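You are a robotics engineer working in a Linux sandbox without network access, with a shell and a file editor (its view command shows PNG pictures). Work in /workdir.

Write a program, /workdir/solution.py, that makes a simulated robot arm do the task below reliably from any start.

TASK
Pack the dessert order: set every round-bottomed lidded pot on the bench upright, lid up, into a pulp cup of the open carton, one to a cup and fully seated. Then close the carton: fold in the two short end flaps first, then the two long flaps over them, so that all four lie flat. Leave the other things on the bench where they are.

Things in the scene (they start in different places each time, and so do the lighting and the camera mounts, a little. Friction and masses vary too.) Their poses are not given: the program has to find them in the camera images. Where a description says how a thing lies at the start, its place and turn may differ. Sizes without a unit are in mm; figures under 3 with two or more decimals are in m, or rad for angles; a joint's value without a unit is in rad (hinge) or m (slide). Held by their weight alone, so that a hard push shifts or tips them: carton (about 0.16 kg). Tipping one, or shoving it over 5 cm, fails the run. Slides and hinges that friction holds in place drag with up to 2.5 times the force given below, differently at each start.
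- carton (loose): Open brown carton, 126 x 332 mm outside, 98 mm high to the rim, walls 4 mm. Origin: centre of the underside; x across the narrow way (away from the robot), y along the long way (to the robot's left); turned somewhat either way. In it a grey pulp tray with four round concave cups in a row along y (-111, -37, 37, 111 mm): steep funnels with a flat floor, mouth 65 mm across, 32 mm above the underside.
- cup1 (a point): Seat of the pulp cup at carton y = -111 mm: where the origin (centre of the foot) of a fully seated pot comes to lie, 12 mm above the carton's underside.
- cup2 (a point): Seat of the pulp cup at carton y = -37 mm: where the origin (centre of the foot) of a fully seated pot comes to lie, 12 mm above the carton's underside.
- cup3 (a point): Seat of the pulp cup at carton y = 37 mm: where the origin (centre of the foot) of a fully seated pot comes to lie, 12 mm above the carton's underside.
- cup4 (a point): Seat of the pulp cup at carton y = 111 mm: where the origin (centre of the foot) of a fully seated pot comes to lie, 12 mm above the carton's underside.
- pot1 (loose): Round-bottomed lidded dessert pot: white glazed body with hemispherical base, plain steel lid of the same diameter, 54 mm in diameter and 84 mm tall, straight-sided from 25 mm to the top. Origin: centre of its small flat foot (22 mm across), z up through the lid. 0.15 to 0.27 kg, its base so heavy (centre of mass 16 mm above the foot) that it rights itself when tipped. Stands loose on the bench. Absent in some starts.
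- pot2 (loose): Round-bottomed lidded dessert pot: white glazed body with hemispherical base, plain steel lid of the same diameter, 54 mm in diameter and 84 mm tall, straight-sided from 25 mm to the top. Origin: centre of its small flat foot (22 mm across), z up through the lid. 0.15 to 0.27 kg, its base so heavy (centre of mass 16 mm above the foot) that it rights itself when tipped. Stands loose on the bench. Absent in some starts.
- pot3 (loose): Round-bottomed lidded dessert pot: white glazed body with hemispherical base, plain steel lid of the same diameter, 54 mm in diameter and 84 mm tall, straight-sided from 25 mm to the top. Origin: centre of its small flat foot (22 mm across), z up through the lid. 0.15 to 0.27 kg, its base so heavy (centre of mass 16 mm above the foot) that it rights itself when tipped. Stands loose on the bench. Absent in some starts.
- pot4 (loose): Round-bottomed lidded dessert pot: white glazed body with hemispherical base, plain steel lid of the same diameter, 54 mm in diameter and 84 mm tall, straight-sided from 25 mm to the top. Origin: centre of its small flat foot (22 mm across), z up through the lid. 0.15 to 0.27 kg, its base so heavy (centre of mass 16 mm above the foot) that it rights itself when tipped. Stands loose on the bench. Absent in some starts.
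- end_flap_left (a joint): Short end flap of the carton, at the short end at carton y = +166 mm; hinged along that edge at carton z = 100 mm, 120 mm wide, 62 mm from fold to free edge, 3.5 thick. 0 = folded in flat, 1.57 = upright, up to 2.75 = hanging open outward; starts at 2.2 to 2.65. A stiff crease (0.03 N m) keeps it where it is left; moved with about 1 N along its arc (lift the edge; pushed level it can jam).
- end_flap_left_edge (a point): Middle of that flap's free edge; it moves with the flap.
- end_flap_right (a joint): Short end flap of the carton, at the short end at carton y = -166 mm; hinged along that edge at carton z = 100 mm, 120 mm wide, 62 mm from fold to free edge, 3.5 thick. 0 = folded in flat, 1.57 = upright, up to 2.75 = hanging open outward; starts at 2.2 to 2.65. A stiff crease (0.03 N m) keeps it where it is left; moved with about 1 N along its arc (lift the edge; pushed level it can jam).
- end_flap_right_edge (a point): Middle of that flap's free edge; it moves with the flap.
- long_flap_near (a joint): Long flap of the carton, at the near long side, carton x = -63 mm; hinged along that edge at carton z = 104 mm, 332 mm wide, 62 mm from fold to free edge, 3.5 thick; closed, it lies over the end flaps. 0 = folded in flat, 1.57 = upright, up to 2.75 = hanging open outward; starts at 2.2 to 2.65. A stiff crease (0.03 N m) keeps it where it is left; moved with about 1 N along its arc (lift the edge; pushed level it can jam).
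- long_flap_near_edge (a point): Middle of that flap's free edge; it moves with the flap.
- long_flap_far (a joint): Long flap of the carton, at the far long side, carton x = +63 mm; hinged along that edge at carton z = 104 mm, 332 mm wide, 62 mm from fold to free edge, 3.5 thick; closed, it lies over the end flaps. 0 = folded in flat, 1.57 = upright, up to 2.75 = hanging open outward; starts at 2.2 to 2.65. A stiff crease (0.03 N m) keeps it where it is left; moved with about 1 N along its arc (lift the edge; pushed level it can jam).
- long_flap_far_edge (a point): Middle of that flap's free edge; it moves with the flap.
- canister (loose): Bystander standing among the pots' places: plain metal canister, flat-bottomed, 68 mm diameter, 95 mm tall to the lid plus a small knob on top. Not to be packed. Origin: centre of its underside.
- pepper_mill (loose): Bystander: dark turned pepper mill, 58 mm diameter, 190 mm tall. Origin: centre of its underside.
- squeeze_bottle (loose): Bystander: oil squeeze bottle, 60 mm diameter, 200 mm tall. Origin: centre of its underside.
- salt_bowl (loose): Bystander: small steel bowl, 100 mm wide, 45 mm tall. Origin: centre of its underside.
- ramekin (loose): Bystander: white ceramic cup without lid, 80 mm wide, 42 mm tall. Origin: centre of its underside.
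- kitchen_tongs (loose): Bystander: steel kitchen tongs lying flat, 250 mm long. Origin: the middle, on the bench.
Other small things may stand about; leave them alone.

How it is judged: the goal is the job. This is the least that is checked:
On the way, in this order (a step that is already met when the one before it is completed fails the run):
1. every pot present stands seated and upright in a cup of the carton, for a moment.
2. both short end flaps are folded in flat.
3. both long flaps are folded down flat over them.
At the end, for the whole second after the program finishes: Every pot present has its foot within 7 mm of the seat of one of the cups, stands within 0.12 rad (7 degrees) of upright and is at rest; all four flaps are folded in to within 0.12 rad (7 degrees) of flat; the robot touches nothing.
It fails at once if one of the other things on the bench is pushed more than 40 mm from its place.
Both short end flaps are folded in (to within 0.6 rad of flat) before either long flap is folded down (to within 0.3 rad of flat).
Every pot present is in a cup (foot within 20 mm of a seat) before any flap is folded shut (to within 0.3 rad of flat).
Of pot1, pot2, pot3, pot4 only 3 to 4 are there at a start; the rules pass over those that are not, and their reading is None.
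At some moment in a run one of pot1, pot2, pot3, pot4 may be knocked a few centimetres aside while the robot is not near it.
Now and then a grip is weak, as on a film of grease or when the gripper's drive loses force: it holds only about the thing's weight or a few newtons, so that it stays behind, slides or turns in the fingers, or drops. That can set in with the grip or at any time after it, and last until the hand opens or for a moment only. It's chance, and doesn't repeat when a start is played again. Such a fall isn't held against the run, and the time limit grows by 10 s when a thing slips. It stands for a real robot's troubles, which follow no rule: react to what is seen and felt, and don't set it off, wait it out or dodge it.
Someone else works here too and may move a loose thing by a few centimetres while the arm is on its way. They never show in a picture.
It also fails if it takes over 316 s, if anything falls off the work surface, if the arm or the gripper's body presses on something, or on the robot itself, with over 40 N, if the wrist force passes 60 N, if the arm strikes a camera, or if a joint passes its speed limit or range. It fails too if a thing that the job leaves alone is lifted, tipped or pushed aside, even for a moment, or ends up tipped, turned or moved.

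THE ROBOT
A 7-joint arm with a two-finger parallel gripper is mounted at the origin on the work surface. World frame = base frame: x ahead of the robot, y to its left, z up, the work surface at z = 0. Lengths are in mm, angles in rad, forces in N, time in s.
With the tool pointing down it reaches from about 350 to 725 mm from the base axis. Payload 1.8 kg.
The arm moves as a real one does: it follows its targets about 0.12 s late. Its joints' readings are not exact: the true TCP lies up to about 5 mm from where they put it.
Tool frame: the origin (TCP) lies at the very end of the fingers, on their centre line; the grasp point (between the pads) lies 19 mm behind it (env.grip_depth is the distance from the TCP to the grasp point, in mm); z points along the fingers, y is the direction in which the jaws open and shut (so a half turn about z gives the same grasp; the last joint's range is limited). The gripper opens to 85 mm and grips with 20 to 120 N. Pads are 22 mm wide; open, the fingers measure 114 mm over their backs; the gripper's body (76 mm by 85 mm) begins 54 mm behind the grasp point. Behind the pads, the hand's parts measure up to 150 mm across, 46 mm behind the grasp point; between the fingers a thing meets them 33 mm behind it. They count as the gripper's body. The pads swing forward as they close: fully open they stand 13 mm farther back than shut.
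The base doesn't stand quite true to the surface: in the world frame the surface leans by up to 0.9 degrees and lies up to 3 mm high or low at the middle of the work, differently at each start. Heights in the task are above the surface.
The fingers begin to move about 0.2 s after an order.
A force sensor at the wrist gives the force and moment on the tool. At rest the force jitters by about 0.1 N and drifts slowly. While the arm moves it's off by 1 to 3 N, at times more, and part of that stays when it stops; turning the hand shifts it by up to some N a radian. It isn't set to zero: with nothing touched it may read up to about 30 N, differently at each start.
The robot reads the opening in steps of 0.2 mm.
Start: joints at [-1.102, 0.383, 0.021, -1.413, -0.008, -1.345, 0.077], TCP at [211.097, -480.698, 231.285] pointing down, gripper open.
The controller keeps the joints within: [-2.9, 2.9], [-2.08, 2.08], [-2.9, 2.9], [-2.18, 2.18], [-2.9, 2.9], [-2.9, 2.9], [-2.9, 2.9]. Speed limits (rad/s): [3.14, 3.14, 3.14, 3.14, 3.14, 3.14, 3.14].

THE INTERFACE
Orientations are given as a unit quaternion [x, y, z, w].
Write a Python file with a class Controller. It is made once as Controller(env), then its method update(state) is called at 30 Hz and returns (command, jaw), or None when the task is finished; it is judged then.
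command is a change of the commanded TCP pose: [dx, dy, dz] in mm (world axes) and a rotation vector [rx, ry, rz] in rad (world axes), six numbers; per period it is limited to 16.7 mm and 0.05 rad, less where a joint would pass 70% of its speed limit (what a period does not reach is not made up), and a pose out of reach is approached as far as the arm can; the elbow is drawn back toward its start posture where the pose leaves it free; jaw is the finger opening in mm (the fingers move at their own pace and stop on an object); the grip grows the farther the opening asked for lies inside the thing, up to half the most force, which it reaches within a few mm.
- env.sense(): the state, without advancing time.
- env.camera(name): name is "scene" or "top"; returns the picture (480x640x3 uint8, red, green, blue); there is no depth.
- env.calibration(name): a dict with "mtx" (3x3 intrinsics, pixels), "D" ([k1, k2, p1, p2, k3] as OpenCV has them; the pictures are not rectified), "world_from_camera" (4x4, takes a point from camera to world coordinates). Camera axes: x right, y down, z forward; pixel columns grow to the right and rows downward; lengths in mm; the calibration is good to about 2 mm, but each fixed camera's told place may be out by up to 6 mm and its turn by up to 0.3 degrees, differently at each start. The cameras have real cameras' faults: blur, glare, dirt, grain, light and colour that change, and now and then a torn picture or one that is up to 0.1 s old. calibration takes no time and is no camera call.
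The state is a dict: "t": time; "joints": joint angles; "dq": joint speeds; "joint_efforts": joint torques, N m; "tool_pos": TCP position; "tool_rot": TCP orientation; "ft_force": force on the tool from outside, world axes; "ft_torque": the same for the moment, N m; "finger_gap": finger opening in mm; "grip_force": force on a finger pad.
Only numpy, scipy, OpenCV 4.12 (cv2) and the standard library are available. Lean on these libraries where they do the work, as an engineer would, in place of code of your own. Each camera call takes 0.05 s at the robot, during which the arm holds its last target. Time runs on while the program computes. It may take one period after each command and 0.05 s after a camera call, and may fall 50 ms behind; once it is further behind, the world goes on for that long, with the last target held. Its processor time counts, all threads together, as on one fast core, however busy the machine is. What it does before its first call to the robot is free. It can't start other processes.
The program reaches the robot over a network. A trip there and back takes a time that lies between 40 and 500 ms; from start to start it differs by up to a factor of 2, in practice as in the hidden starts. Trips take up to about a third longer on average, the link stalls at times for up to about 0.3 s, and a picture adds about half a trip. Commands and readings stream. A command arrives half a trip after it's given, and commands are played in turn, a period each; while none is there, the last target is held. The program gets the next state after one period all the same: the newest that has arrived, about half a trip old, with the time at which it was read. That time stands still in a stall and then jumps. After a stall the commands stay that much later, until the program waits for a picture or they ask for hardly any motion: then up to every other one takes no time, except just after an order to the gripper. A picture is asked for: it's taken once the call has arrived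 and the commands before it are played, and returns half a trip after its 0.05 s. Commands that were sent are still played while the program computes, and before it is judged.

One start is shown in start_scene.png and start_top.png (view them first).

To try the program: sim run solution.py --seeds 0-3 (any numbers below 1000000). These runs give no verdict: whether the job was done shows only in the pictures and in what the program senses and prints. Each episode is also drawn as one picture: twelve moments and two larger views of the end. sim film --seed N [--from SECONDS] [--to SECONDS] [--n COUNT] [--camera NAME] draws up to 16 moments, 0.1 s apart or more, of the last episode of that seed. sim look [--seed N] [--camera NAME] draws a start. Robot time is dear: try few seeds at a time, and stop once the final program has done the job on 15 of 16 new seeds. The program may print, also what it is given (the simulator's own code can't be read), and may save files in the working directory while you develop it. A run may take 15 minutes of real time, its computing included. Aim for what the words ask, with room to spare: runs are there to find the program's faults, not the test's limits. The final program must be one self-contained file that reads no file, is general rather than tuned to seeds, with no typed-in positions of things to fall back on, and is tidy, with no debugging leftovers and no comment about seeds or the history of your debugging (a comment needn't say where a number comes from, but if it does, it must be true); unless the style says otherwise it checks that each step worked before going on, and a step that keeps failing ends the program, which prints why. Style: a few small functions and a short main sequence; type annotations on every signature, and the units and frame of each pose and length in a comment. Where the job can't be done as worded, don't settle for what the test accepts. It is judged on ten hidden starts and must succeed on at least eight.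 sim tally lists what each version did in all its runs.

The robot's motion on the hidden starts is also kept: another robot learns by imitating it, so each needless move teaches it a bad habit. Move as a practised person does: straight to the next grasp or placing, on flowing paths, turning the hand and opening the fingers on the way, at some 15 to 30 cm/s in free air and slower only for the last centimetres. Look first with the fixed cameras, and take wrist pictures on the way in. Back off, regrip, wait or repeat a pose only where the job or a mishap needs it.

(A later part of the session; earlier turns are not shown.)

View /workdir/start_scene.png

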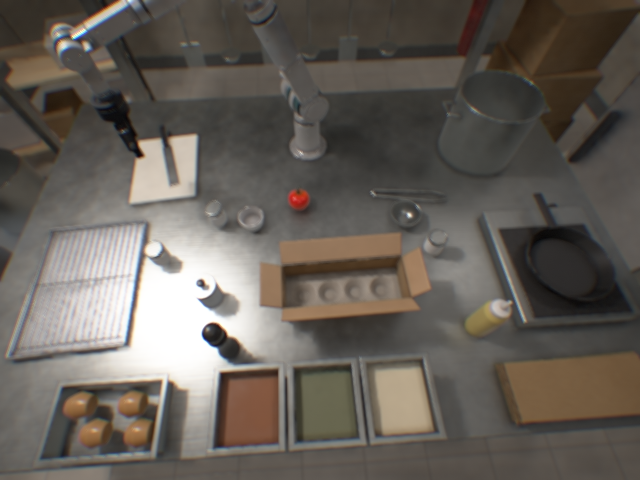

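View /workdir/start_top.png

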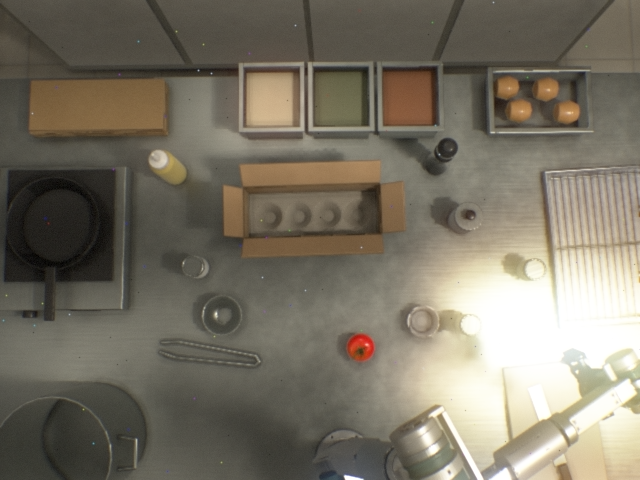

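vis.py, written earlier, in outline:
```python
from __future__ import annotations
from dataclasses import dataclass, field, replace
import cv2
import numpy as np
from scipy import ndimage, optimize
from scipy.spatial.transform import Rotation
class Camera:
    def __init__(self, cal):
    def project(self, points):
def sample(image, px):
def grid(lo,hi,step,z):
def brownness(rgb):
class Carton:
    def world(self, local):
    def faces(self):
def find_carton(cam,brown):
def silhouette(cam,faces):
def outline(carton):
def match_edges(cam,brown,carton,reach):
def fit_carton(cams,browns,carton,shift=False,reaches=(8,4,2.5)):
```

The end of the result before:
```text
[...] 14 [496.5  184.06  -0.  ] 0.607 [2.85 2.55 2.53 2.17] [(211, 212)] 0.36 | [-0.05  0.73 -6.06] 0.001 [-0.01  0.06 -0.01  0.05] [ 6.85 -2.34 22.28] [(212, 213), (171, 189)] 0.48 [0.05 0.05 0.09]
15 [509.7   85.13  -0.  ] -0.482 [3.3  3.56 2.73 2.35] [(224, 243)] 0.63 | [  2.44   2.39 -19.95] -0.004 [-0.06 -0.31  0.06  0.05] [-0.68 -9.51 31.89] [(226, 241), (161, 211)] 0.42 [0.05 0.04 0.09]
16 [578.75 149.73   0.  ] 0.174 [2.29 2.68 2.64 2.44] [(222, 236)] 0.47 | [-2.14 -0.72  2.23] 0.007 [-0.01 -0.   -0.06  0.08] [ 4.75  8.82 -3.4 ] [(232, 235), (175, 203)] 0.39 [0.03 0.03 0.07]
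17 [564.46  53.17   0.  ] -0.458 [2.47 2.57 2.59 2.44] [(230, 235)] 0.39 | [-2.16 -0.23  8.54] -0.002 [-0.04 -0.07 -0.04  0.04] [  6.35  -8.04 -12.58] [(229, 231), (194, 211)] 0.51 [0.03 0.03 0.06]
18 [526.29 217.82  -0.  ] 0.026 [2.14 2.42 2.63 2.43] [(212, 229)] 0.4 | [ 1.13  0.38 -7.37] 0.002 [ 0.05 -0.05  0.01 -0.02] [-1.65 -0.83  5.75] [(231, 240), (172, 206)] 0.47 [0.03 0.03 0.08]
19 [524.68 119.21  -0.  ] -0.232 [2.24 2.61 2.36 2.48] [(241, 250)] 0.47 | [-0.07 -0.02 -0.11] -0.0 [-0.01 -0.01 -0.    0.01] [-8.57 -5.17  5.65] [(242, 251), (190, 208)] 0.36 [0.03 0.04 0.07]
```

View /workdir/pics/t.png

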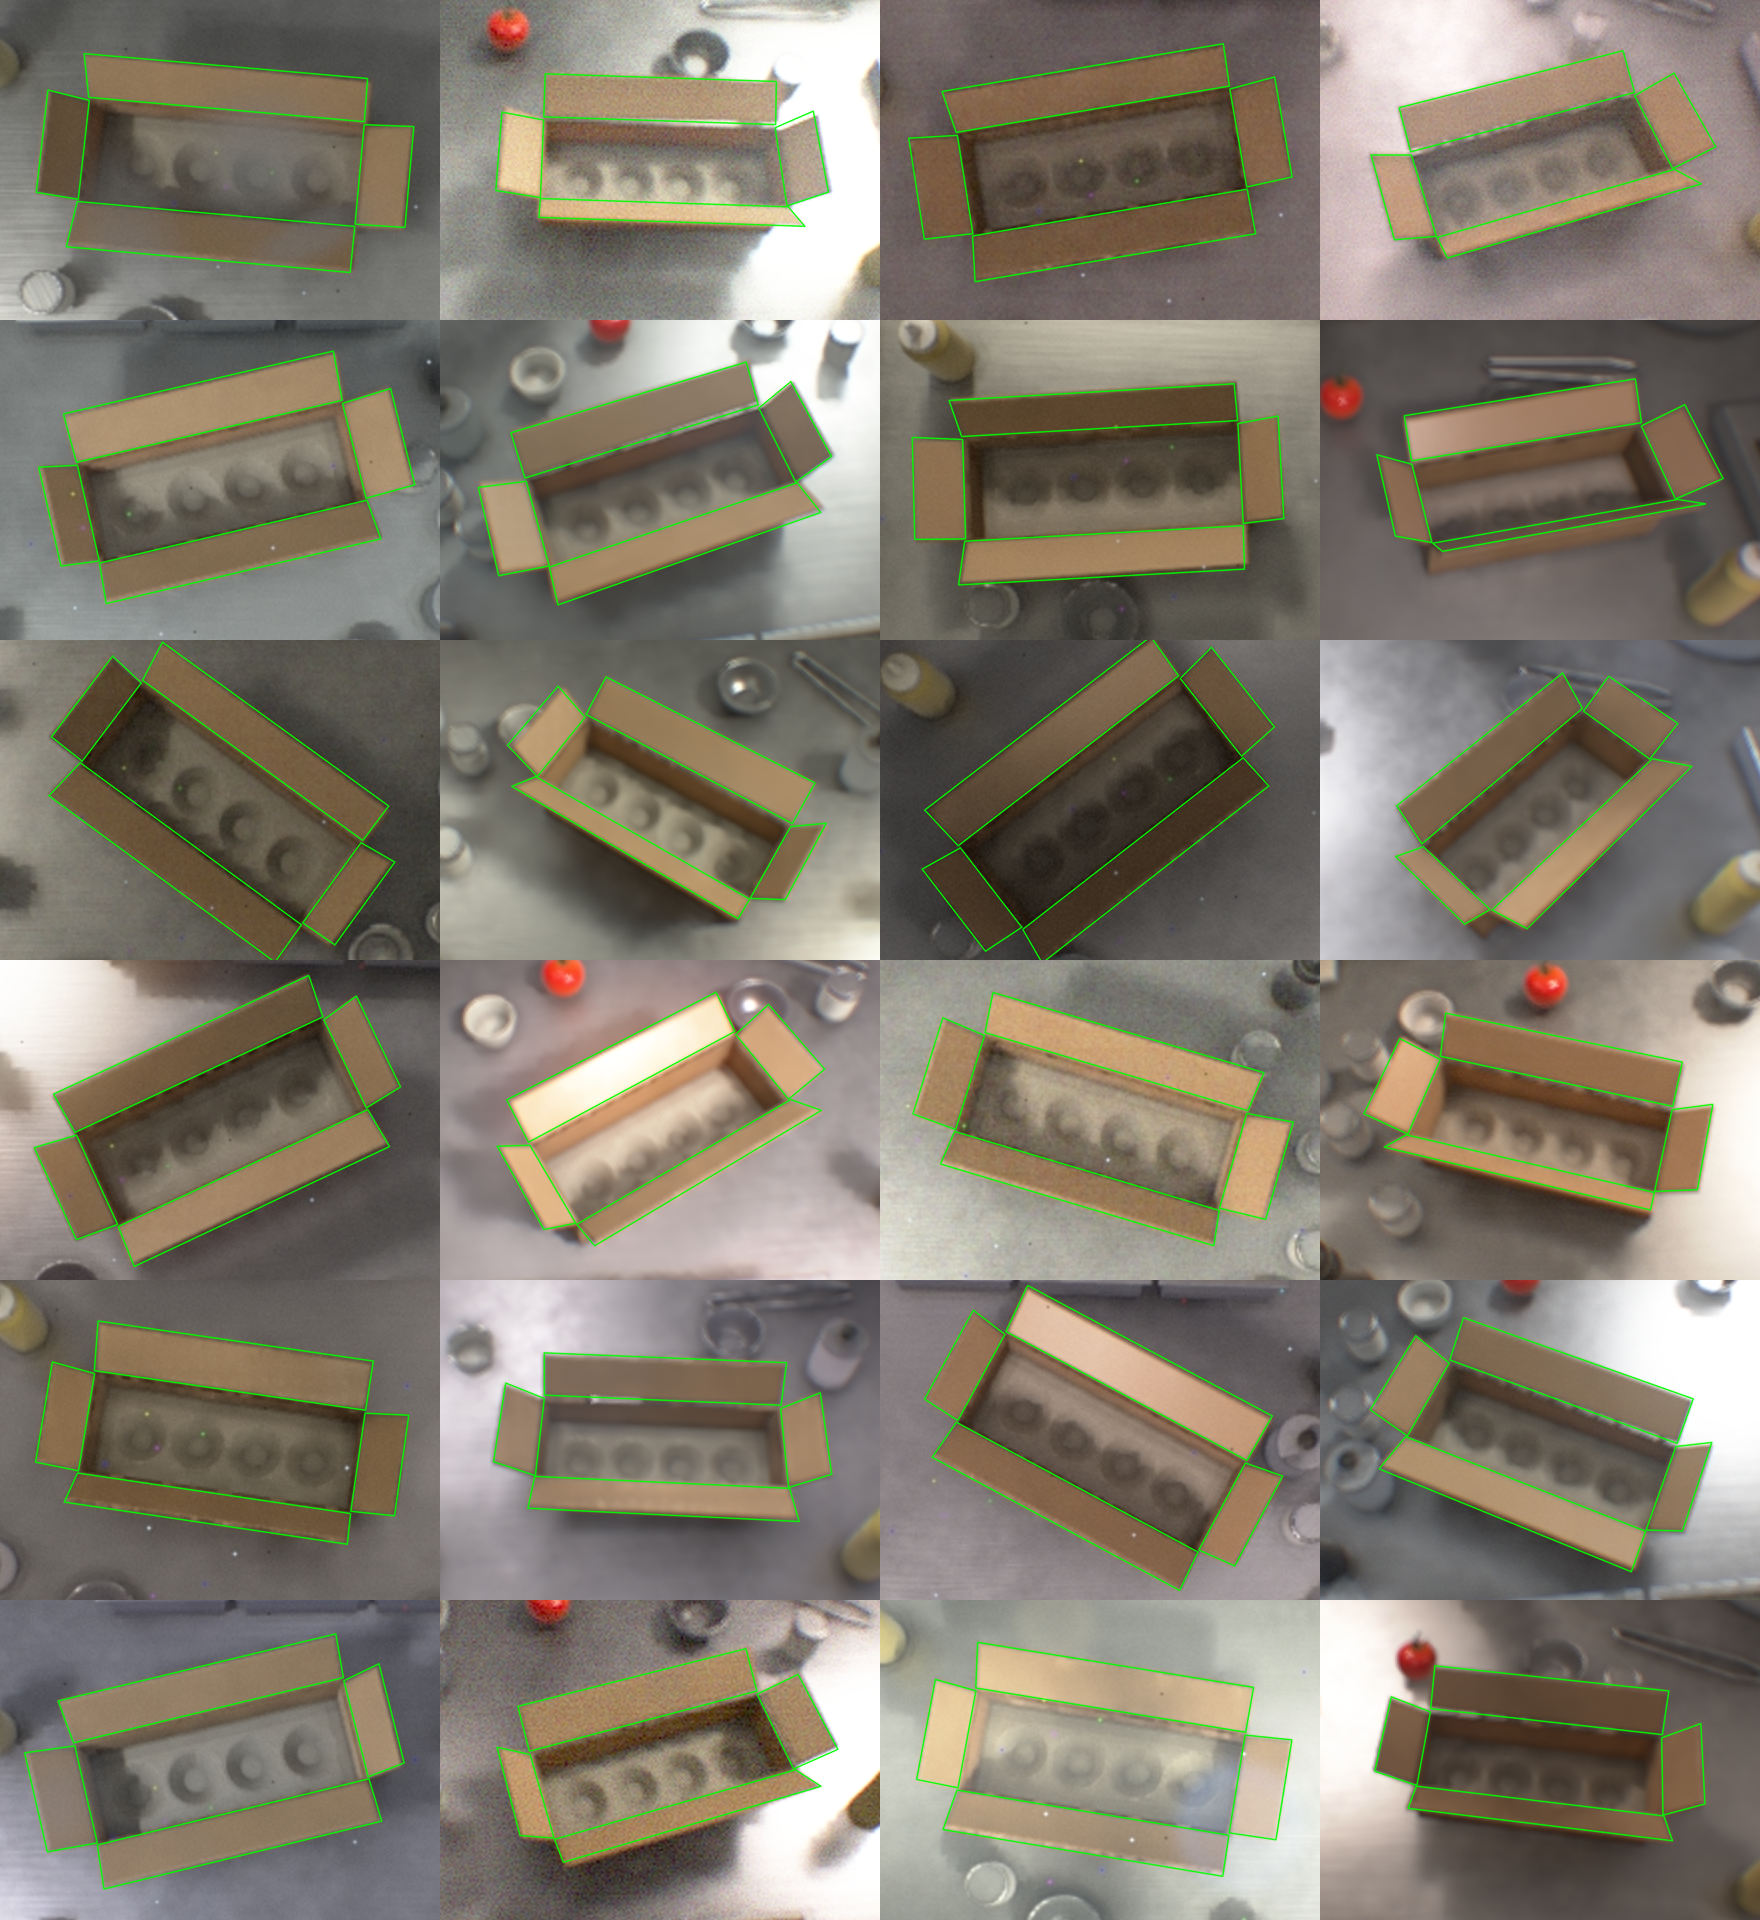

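```bash
cd /workdir; cat > probe2.py <<'E'
import numpy as np, cv2, time, pickle, os
from scipy.spatial.transform import Rotation as R
def down(yaw): return R.from_euler('z',yaw)*R.from_euler('x',np.pi)
class Controller:
    def __init__(s, env):
        s.env=env; s.st=env.sense(); s.p=s.st['tool_pos'].copy(); s.r=R.from_quat(s.st['tool_rot']); s.jaw=85
        s.log=[]; s.pics=[]; s.g=s.main()
    def update(s,st):
        s.st=st; s.log.append(dict(st,cmd=s.p.copy(),cr=s.r.as_quat(),jaw=s.jaw))
        return next(s.g,None)
    def move(s,p,r,T):
        p0,r0=s.p.copy(),s.r; rv=(r*r0.inv()).as_rotvec(); n=int(T*30); last=0
        for i in range(1,n+1):
            u=i/n; u=u*u*(3-2*u); d=u-last; last=u
            s.p=p0+(p-p0)*u; s.r=R.from_rotvec(rv*u)*r0
            yield np.r_[(p-p0)*d,rv*d],s.jaw
    def wait(s,n):
        for i in range(n): yield np.zeros(6),s.jaw
    def pic(s):
        s.pics.append(dict(top=s.env.camera('top'),scene=s.env.camera('scene'),st=s.env.sense()))
    def main(s):
        s.pic()
        for p,yaw,jaw in (((430,-300,250),-1.2,85),((480,-250,200),0,85),((520,0,250),-1.57,85),((520,0,250),0,54),((500,200,250),-1.57,54),((400,250,230),0,85),((720,0,200),0,0),((350,-80,150),0,0)):
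            s.jaw=jaw
            yield from s.move(np.array(p,float),down(yaw),1.8); yield from s.wait(15); s.pic()
        yield from s.move(np.array([370.,-100,15]),down(0),1.2); yield from s.wait(10)
        f0=s.st['ft_force'].copy()
        for i in range(60):
            if s.st['ft_force'][2]-f0[2]>4: break
            s.p=s.p+[0,0,-.7]; yield np.array([0,0,-.7,0,0,0]),s.jaw
        yield from s.wait(15)
        yield from s.move(np.array([370.,-100,60]),down(0),.6)
        pickle.dump(dict(log=s.log,pics=s.pics,cal_top=s.env.calibration('top'),cal_scene=s.env.calibration('scene')),open('data/p2.pkl','wb'))
E
sim run probe2.py --seeds 6
cat > t2.py <<'E'
import pickle,numpy as np,cv2
from vis import *
np.set_printoptions(precision=2,suppress=True,linewidth=200)
d=pickle.load(open('data/p2.pkl','rb'))
L=d['log']
for l in L[:140:4]+L[-110::2]: print(round(l['t'],3),l['cmd'],l['tool_pos']-l['cmd'],l['ft_force'],l['finger_gap'],l['jaw'])
tiles=[]
for p in d['pics']:
    print(p['st']['tool_pos'],p['st']['joints'],p['st']['finger_gap'])
    r=[]
    for c in('top','scene'):
        cam=Camera(d['cal_'+c]); u,v=cam.project(p['st']['tool_pos']+60*UP).astype(int)
        im=cv2.resize(p[c],None,fx=3,fy=3,interpolation=cv2.INTER_CUBIC)
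        cv2.circle(im,(cam.project(p['st']['tool_pos'])*3+1).astype(int),2,(0,255,0),-1)
        im=cv2.copyMakeBorder(im,300,300,300,300,0)
        r.append(im[v*3+300-200:v*3+500,u*3+150:u*3+450])
    tiles.append(np.hstack(r))
cv2.imwrite('pics/t.png',np.vstack([np.hstack(tiles[i:i+3]) for i in (0,3,6)])[...,::-1])
E
python3 t2.py
```

View /workdir/pics/t.png

```text
seed 6: ran (26.52 s)
  peaks (forces smoothed over 0.04 s; joint_speed as a share of its limit): {'wrist_N': 35.24, 'joint_speed': 0.54}; upsets: ['pot1 knocked at 20.4 s']
seed 6 drawn, picture: /workdir/pics/film_22_6.png
1 run
0.0 [ 213.28 -477.91  229.52] [0. 0. 0.] [-3.19  8.18  0.91] 85.44 85
0.408 [ 216.67 -475.13  229.84] [-3.57 -2.85 -0.35] [-3.4   8.24  1.01] 85.44 85
0.533 [ 226.14 -467.35  230.74] [-12.32 -10.34  -0.19] [-3.72  8.09  0.97] 85.44 85
0.675 [ 240.63 -455.46  232.11] [-18.93 -16.63   0.13] [-3.08  7.81  0.48] 84.96000000000001 85
0.808 [ 259.08 -440.31  233.85] [-25.74 -21.73  -0.19] [-4.42  7.2   1.34] 84.96000000000001 85
0.942 [ 280.44 -422.77  235.87] [-29.04 -24.68  -0.53] [-3.36 10.33 -0.93] 84.96000000000001 85
0.95 [ 303.65 -403.72  238.06] [-51.08 -42.75  -2.64] [-3.85 10.2  -0.44] 84.96000000000001 85
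1.208 [ 327.66 -384.02  240.33] [-46.35 -40.02  -2.67] [-1.61  9.    1.34] 84.96000000000001 85
1.333 [ 351.4  -364.53  242.57] [-77.8  -63.51  -4.06] [-3.73  6.56  1.36] 84.96000000000001 85
1.458 [ 373.81 -346.12  244.69] [-78.33 -63.79  -4.8 ] [-1.09 10.61  1.31] 84.96000000000001 85
1.608 [ 393.85 -329.67  246.58] [-63.92 -53.45  -5.21] [-3.84  8.19  1.74] 84.96000000000001 85
1.742 [ 410.46 -316.04  248.15] [-62.6  -48.93  -5.89] [-3.4   8.36 -0.06] 84.96000000000001 85
1.867 [ 422.57 -306.1   249.3 ] [-54.3  -42.08  -3.22] [-4.24  8.41  1.36] 84.96000000000001 85
2.008 [ 429.13 -300.71  249.92] [-37.8  -27.87  -1.25] [-2.57  8.63 -0.11] 84.96000000000001 85
2.142 [ 430. -300.  250.] [-23.13 -16.08   0.35] [-3.41  8.8   0.63] 84.96000000000001 85
2.275 [ 430. -300.  250.] [-10.3   -6.47   1.37] [-2.51  8.62  1.07] 84.96000000000001 85
2.408 [ 430. -300.  250.] [-3.89 -2.7   1.78] [-3.2   8.69  0.22] 84.96000000000001 85
2.542 [ 430. -300.  250.] [-2.1  -1.92  1.7 ] [-2.78  7.9   1.26] 84.96000000000001 85
3.175 [ 430.45 -299.55  249.55] [-3.27 -4.09  2.2 ] [-3.2  8.4  1.1] 84.96000000000001 85
3.308 [ 432.3 -297.7  247.7] [-4.65 -5.22  3.9 ] [-3.43  8.11  0.8 ] 84.96000000000001 85
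3.425 [ 435.38 -294.62  244.62] [-6.23 -7.75  6.63] [-3.78  8.84  1.38] 84.96000000000001 85
3.567 [ 439.43 -290.57  240.57] [-6.35 -9.77  9.32] [-3.88  7.11  0.48] 84.96000000000001 85
3.708 [ 444.21 -285.79  235.79] [ -7.13 -10.64  10.16] [-4.14  8.03  0.8 ] 84.96000000000001 85
3.842 [ 449.49 -280.51  230.51] [ -7.73 -11.26  10.85] [-3.81  7.4   0.36] 84.96000000000001 85
3.975 [ 455. -275.  225.] [ -8.41 -12.05  11.51] [-3.41  9.22  0.94] 84.96000000000001 85
4.108 [ 460.51 -269.49  219.49] [ -8.44 -12.02  11.58] [-5.59  7.26  0.42] 84.96000000000001 85
4.242 [ 465.79 -264.21  214.21] [ -8.15 -11.77  11.32] [-3.48  8.87  0.81] 84.96000000000001 85
4.375 [ 470.57 -259.43  209.43] [ -7.55 -11.19  10.72] [-3.2  10.17  1.14] 84.96000000000001 85
4.508 [ 474.62 -255.38  205.38] [ -6.62 -10.21   9.77] [-4.88  7.07  1.27] 84.96000000000001 85
4.642 [ 477.7 -252.3  202.3] [-5.34 -8.96  8.49] [-4.29  8.28  1.08] 84.96000000000001 85
4.775 [ 479.55 -250.45  200.45] [-3.71 -7.35  6.91] [-3.8   7.99  1.59] 84.96000000000001 85
4.908 [ 480. -250.  200.] [-1.83 -5.49  5.07] [-4.08  8.39  0.32] 84.96000000000001 85
5.042 [ 480. -250.  200.] [-0.6  -2.77  3.26] [-4.53  8.3   0.88] 84.96000000000001 85
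5.175 [ 480. -250.  200.] [-0.52 -1.29  2.51] [-4.52  7.76  0.79] 84.96000000000001 85
5.3 [ 480. -250.  200.] [-1.05 -0.8   1.89] [-4.52  8.3   0.44] 84.96000000000001 85
21.233 [350. -80. 150.] [-1.11 -3.65  2.19] [-4.65  8.35  0.72] 0.0 0
21.3 [350. -80. 150.] [-1.57 -3.84  2.02] [-4.43  8.12  0.91] 0.0 0
21.658 [350.05 -80.05 149.69] [-2.13 -2.94  2.09] [-4.59  8.06  1.17] 0.0 0
21.717 [350.39 -80.39 147.34] [-2.49 -2.48  4.44] [-4.48  8.07  1.18] 0.0 0
21.783 [351.05 -81.05 142.91] [-3.09 -1.78  8.78] [-4.4   8.08  1.37] 0.0 0
21.858 [351.97 -81.97 136.67] [-3.52 -1.1  14.32] [-4.71  8.49  2.32] 0.0 0
21.917 [353.12 -83.12 128.91] [-4.01  0.07 19.68] [-4.69  9.25  2.11] 0.0 0
21.992 [354.46 -84.46 119.89] [-4.45  1.53 23.34] [-4.67  9.54  1.16] 0.0 0
22.058 [355.94 -85.94 109.9 ] [-4.65  3.56 26.5 ] [-4.69  7.84  1.28] 0.0 0
22.125 [357.52 -87.52  99.22] [-5.16  3.65 29.02] [-5.66  7.23  0.44] 0.0 0
22.183 [359.17 -89.17  88.12] [-5.64  3.56 32.17] [-5.08  7.69  1.96] 0.0 0
22.258 [360.83 -90.83  76.88] [-5.6   3.97 32.02] [-5.14  7.97  0.98] 0.0 0
22.317 [362.48 -92.48  65.78] [-5.9   4.04 33.78] [-6.83  7.69  1.06] 0.0 0
22.392 [364.06 -94.06  55.1 ] [-5.63  3.82 32.05] [-3.87  7.84 -0.29] 0.0 0
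22.45 [365.54 -95.54  45.11] [-5.68  3.85 32.32] [-5.36  9.01 -0.01] 0.0 0
22.525 [366.88 -96.88  36.09] [-5.3   3.22 29.05] [-5.44  9.75  1.82] 0.0 0
22.592 [368.03 -98.03  28.33] [-5.01  2.56 26.42] [-4.19  7.98  0.1 ] 0.0 0
22.658 [368.95 -98.95  22.09] [-4.67  1.7  23.07] [-6.03  9.48 -0.23] 0.0 0
22.725 [369.61 -99.61  17.66] [-4.3   0.67 18.94] [-4.43  9.3   0.3 ] 0.0 0
22.792 [369.95 -99.95  15.31] [-3.73 -0.39 14.06] [-4.13  8.03  1.02] 0.0 0
22.858 [ 370. -100.   15.] [-3.05 -1.36  8.63] [-3.79  8.88  0.41] 0.0 0
22.925 [ 370. -100.   15.] [-2.59 -2.09  4.78] [-4.78  8.64  0.5 ] 0.0 0
22.992 [ 370. -100.   15.] [-2.44 -2.79  2.92] [-4.66  8.71  1.23] 0.0 0
23.058 [ 370. -100.   15.] [-2.33 -3.28  2.3 ] [-4.71  7.82  1.01] 0.0 0
23.125 [ 370. -100.   15.] [-2.25 -3.41  2.1 ] [-4.67  7.97  0.84] 0.0 0
23.192 [ 370.  -100.    14.3] [-2.21 -3.24  2.7 ] [-4.56  7.8   0.95] 0.0 0
23.25 [ 370.  -100.    12.9] [-2.25 -3.24  4.03] [-4.55  7.87  1.08] 0.0 0
23.325 [ 370.  -100.    11.5] [-2.04 -3.2   5.12] [-4.42  8.13  1.28] 0.0 0
23.392 [ 370.  -100.    10.1] [-2.01 -3.22  5.52] [-5.02  8.22  1.27] 0.0 0
23.458 [ 370.  -100.     8.7] [-2.16 -3.01  5.53] [-4.3   8.41  1.33] 0.0 0
23.517 [ 370.  -100.     7.3] [-2.19 -3.06  5.71] [-4.68  7.78  0.96] 0.0 0
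23.583 [ 370.  -100.     5.9] [-2.18 -2.93  5.66] [-4.59  8.09  1.57] 0.0 0
23.658 [ 370.  -100.     4.5] [-2.21 -2.91  5.45] [-4.27  7.82  1.33] 0.0 0
23.725 [ 370.  -100.     3.1] [-2.15 -2.83  5.46] [-5.08  7.4   1.04] 0.0 0
23.792 [ 370.  -100.     1.7] [-2.06 -2.57  5.44] [-4.62  8.4   1.21] 0.0 0
23.858 [ 370.  -100.     0.3] [-2.02 -2.4   5.41] [-5.28  8.33  1.26] 0.0 0
23.925 [ 370.  -100.    -1.1] [-1.99 -2.35  5.45] [-4.51  8.12  1.2 ] 0.0 0
23.992 [ 370.  -100.    -2.5] [-2.04 -2.42  5.47] [-4.36  8.17  0.65] 0.0 0
24.058 [ 370.  -100.    -3.9] [-2.1  -2.53  5.57] [-4.59  9.05  9.83] 0.0 0
24.117 [ 370.  -100.    -3.9] [-2.06 -2.54  5.47] [-7.67  9.55 20.09] 0.0 0
24.192 [ 370.  -100.    -3.9] [-2.06 -2.52  5.36] [-10.14  11.7   31.32] 0.0 0
24.258 [ 370.  -100.    -3.9] [-2.03 -2.52  5.35] [-11.26  12.16  35.23] 0.0 0
24.325 [ 370.  -100.    -3.9] [-2.04 -2.52  5.35] [-11.55  12.22  35.69] 0.0 0
24.383 [ 370.  -100.    -3.9] [-2.04 -2.54  5.35] [-11.63  12.17  35.31] 0.0 0
24.45 [ 370.  -100.    -3.9] [-2.05 -2.53  5.35] [-11.72  12.16  35.01] 0.0 0
24.525 [ 370.  -100.    -3.9] [-2.06 -2.51  5.32] [-11.7   12.11  34.88] 0.0 0
24.592 [ 370.   -100.     -3.33] [-2.08 -2.54  4.76] [-11.54  12.01  34.67] 0.0 0
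24.658 [ 370.   -100.      0.83] [-2.05 -2.52  0.61] [-11.53  12.15  34.44] 0.0 0
24.725 [ 370.   -100.      8.15] [-2.04 -2.53 -6.7 ] [-11.53  12.07  34.14] 0.0 0
24.792 [ 370.   -100.     17.58] [ -2.08  -2.52 -15.92] [-6.86  8.5  10.8 ] 0.0 0
24.858 [ 370.   -100.     28.05] [ -2.65  -1.67 -24.43] [-4.35  9.33 -0.25] 0.0 0
24.917 [ 370.   -100.     38.52] [ -6.06  -1.7  -29.21] [-3.48  7.37  1.22] 0.0 0
24.983 [ 370.   -100.     47.95] [ -6.6   -2.11 -29.91] [-4.    7.07  0.13] 0.0 0
25.058 [ 370.   -100.     55.27] [ -6.21  -2.31 -25.89] [-4.27  9.3   0.68] 0.0 0
25.125 [ 370.   -100.     59.43] [ -5.96  -2.24 -20.24] [-2.97  9.28  2.06] 0.0 0
[ 213.01 -478.02  229.56] [-1.1   0.38  0.03 -1.42 -0.   -1.35  0.08] 85.44
[ 426.99 -303.87  251.73] [-0.61  0.36  0.1  -1.39 -0.04 -1.4   0.69] 84.96000000000001
[ 476.46 -252.89  200.78] [-0.55  0.41  0.19 -1.46 -0.09 -1.27 -0.34] 84.96000000000001
[517.83  -2.92 251.58] [ 0.07  0.37 -0.01 -1.38 -0.   -1.4   1.64] 84.96000000000001
[517.3   -2.79 251.79] [-0.05  0.33  0.16 -1.43 -0.06 -1.38  0.12] 54.080000000000005
[497.78 197.4  251.69] [ 0.46  0.41 -0.02 -1.32  0.   -1.42  2.02] 54.080000000000005
[396.78 246.5  231.87] [ 0.53  0.24  0.14 -1.61 -0.05 -1.3   0.68] 84.96000000000001
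[717.03   0.01 201.7 ] [ 0.    0.89  0.17 -0.62 -0.14 -1.64  0.1 ] 0.0
[347.93 -83.   151.78] [-0.03  0.11 -0.1  -2.01  0.   -1.01 -0.13] 0.0
```

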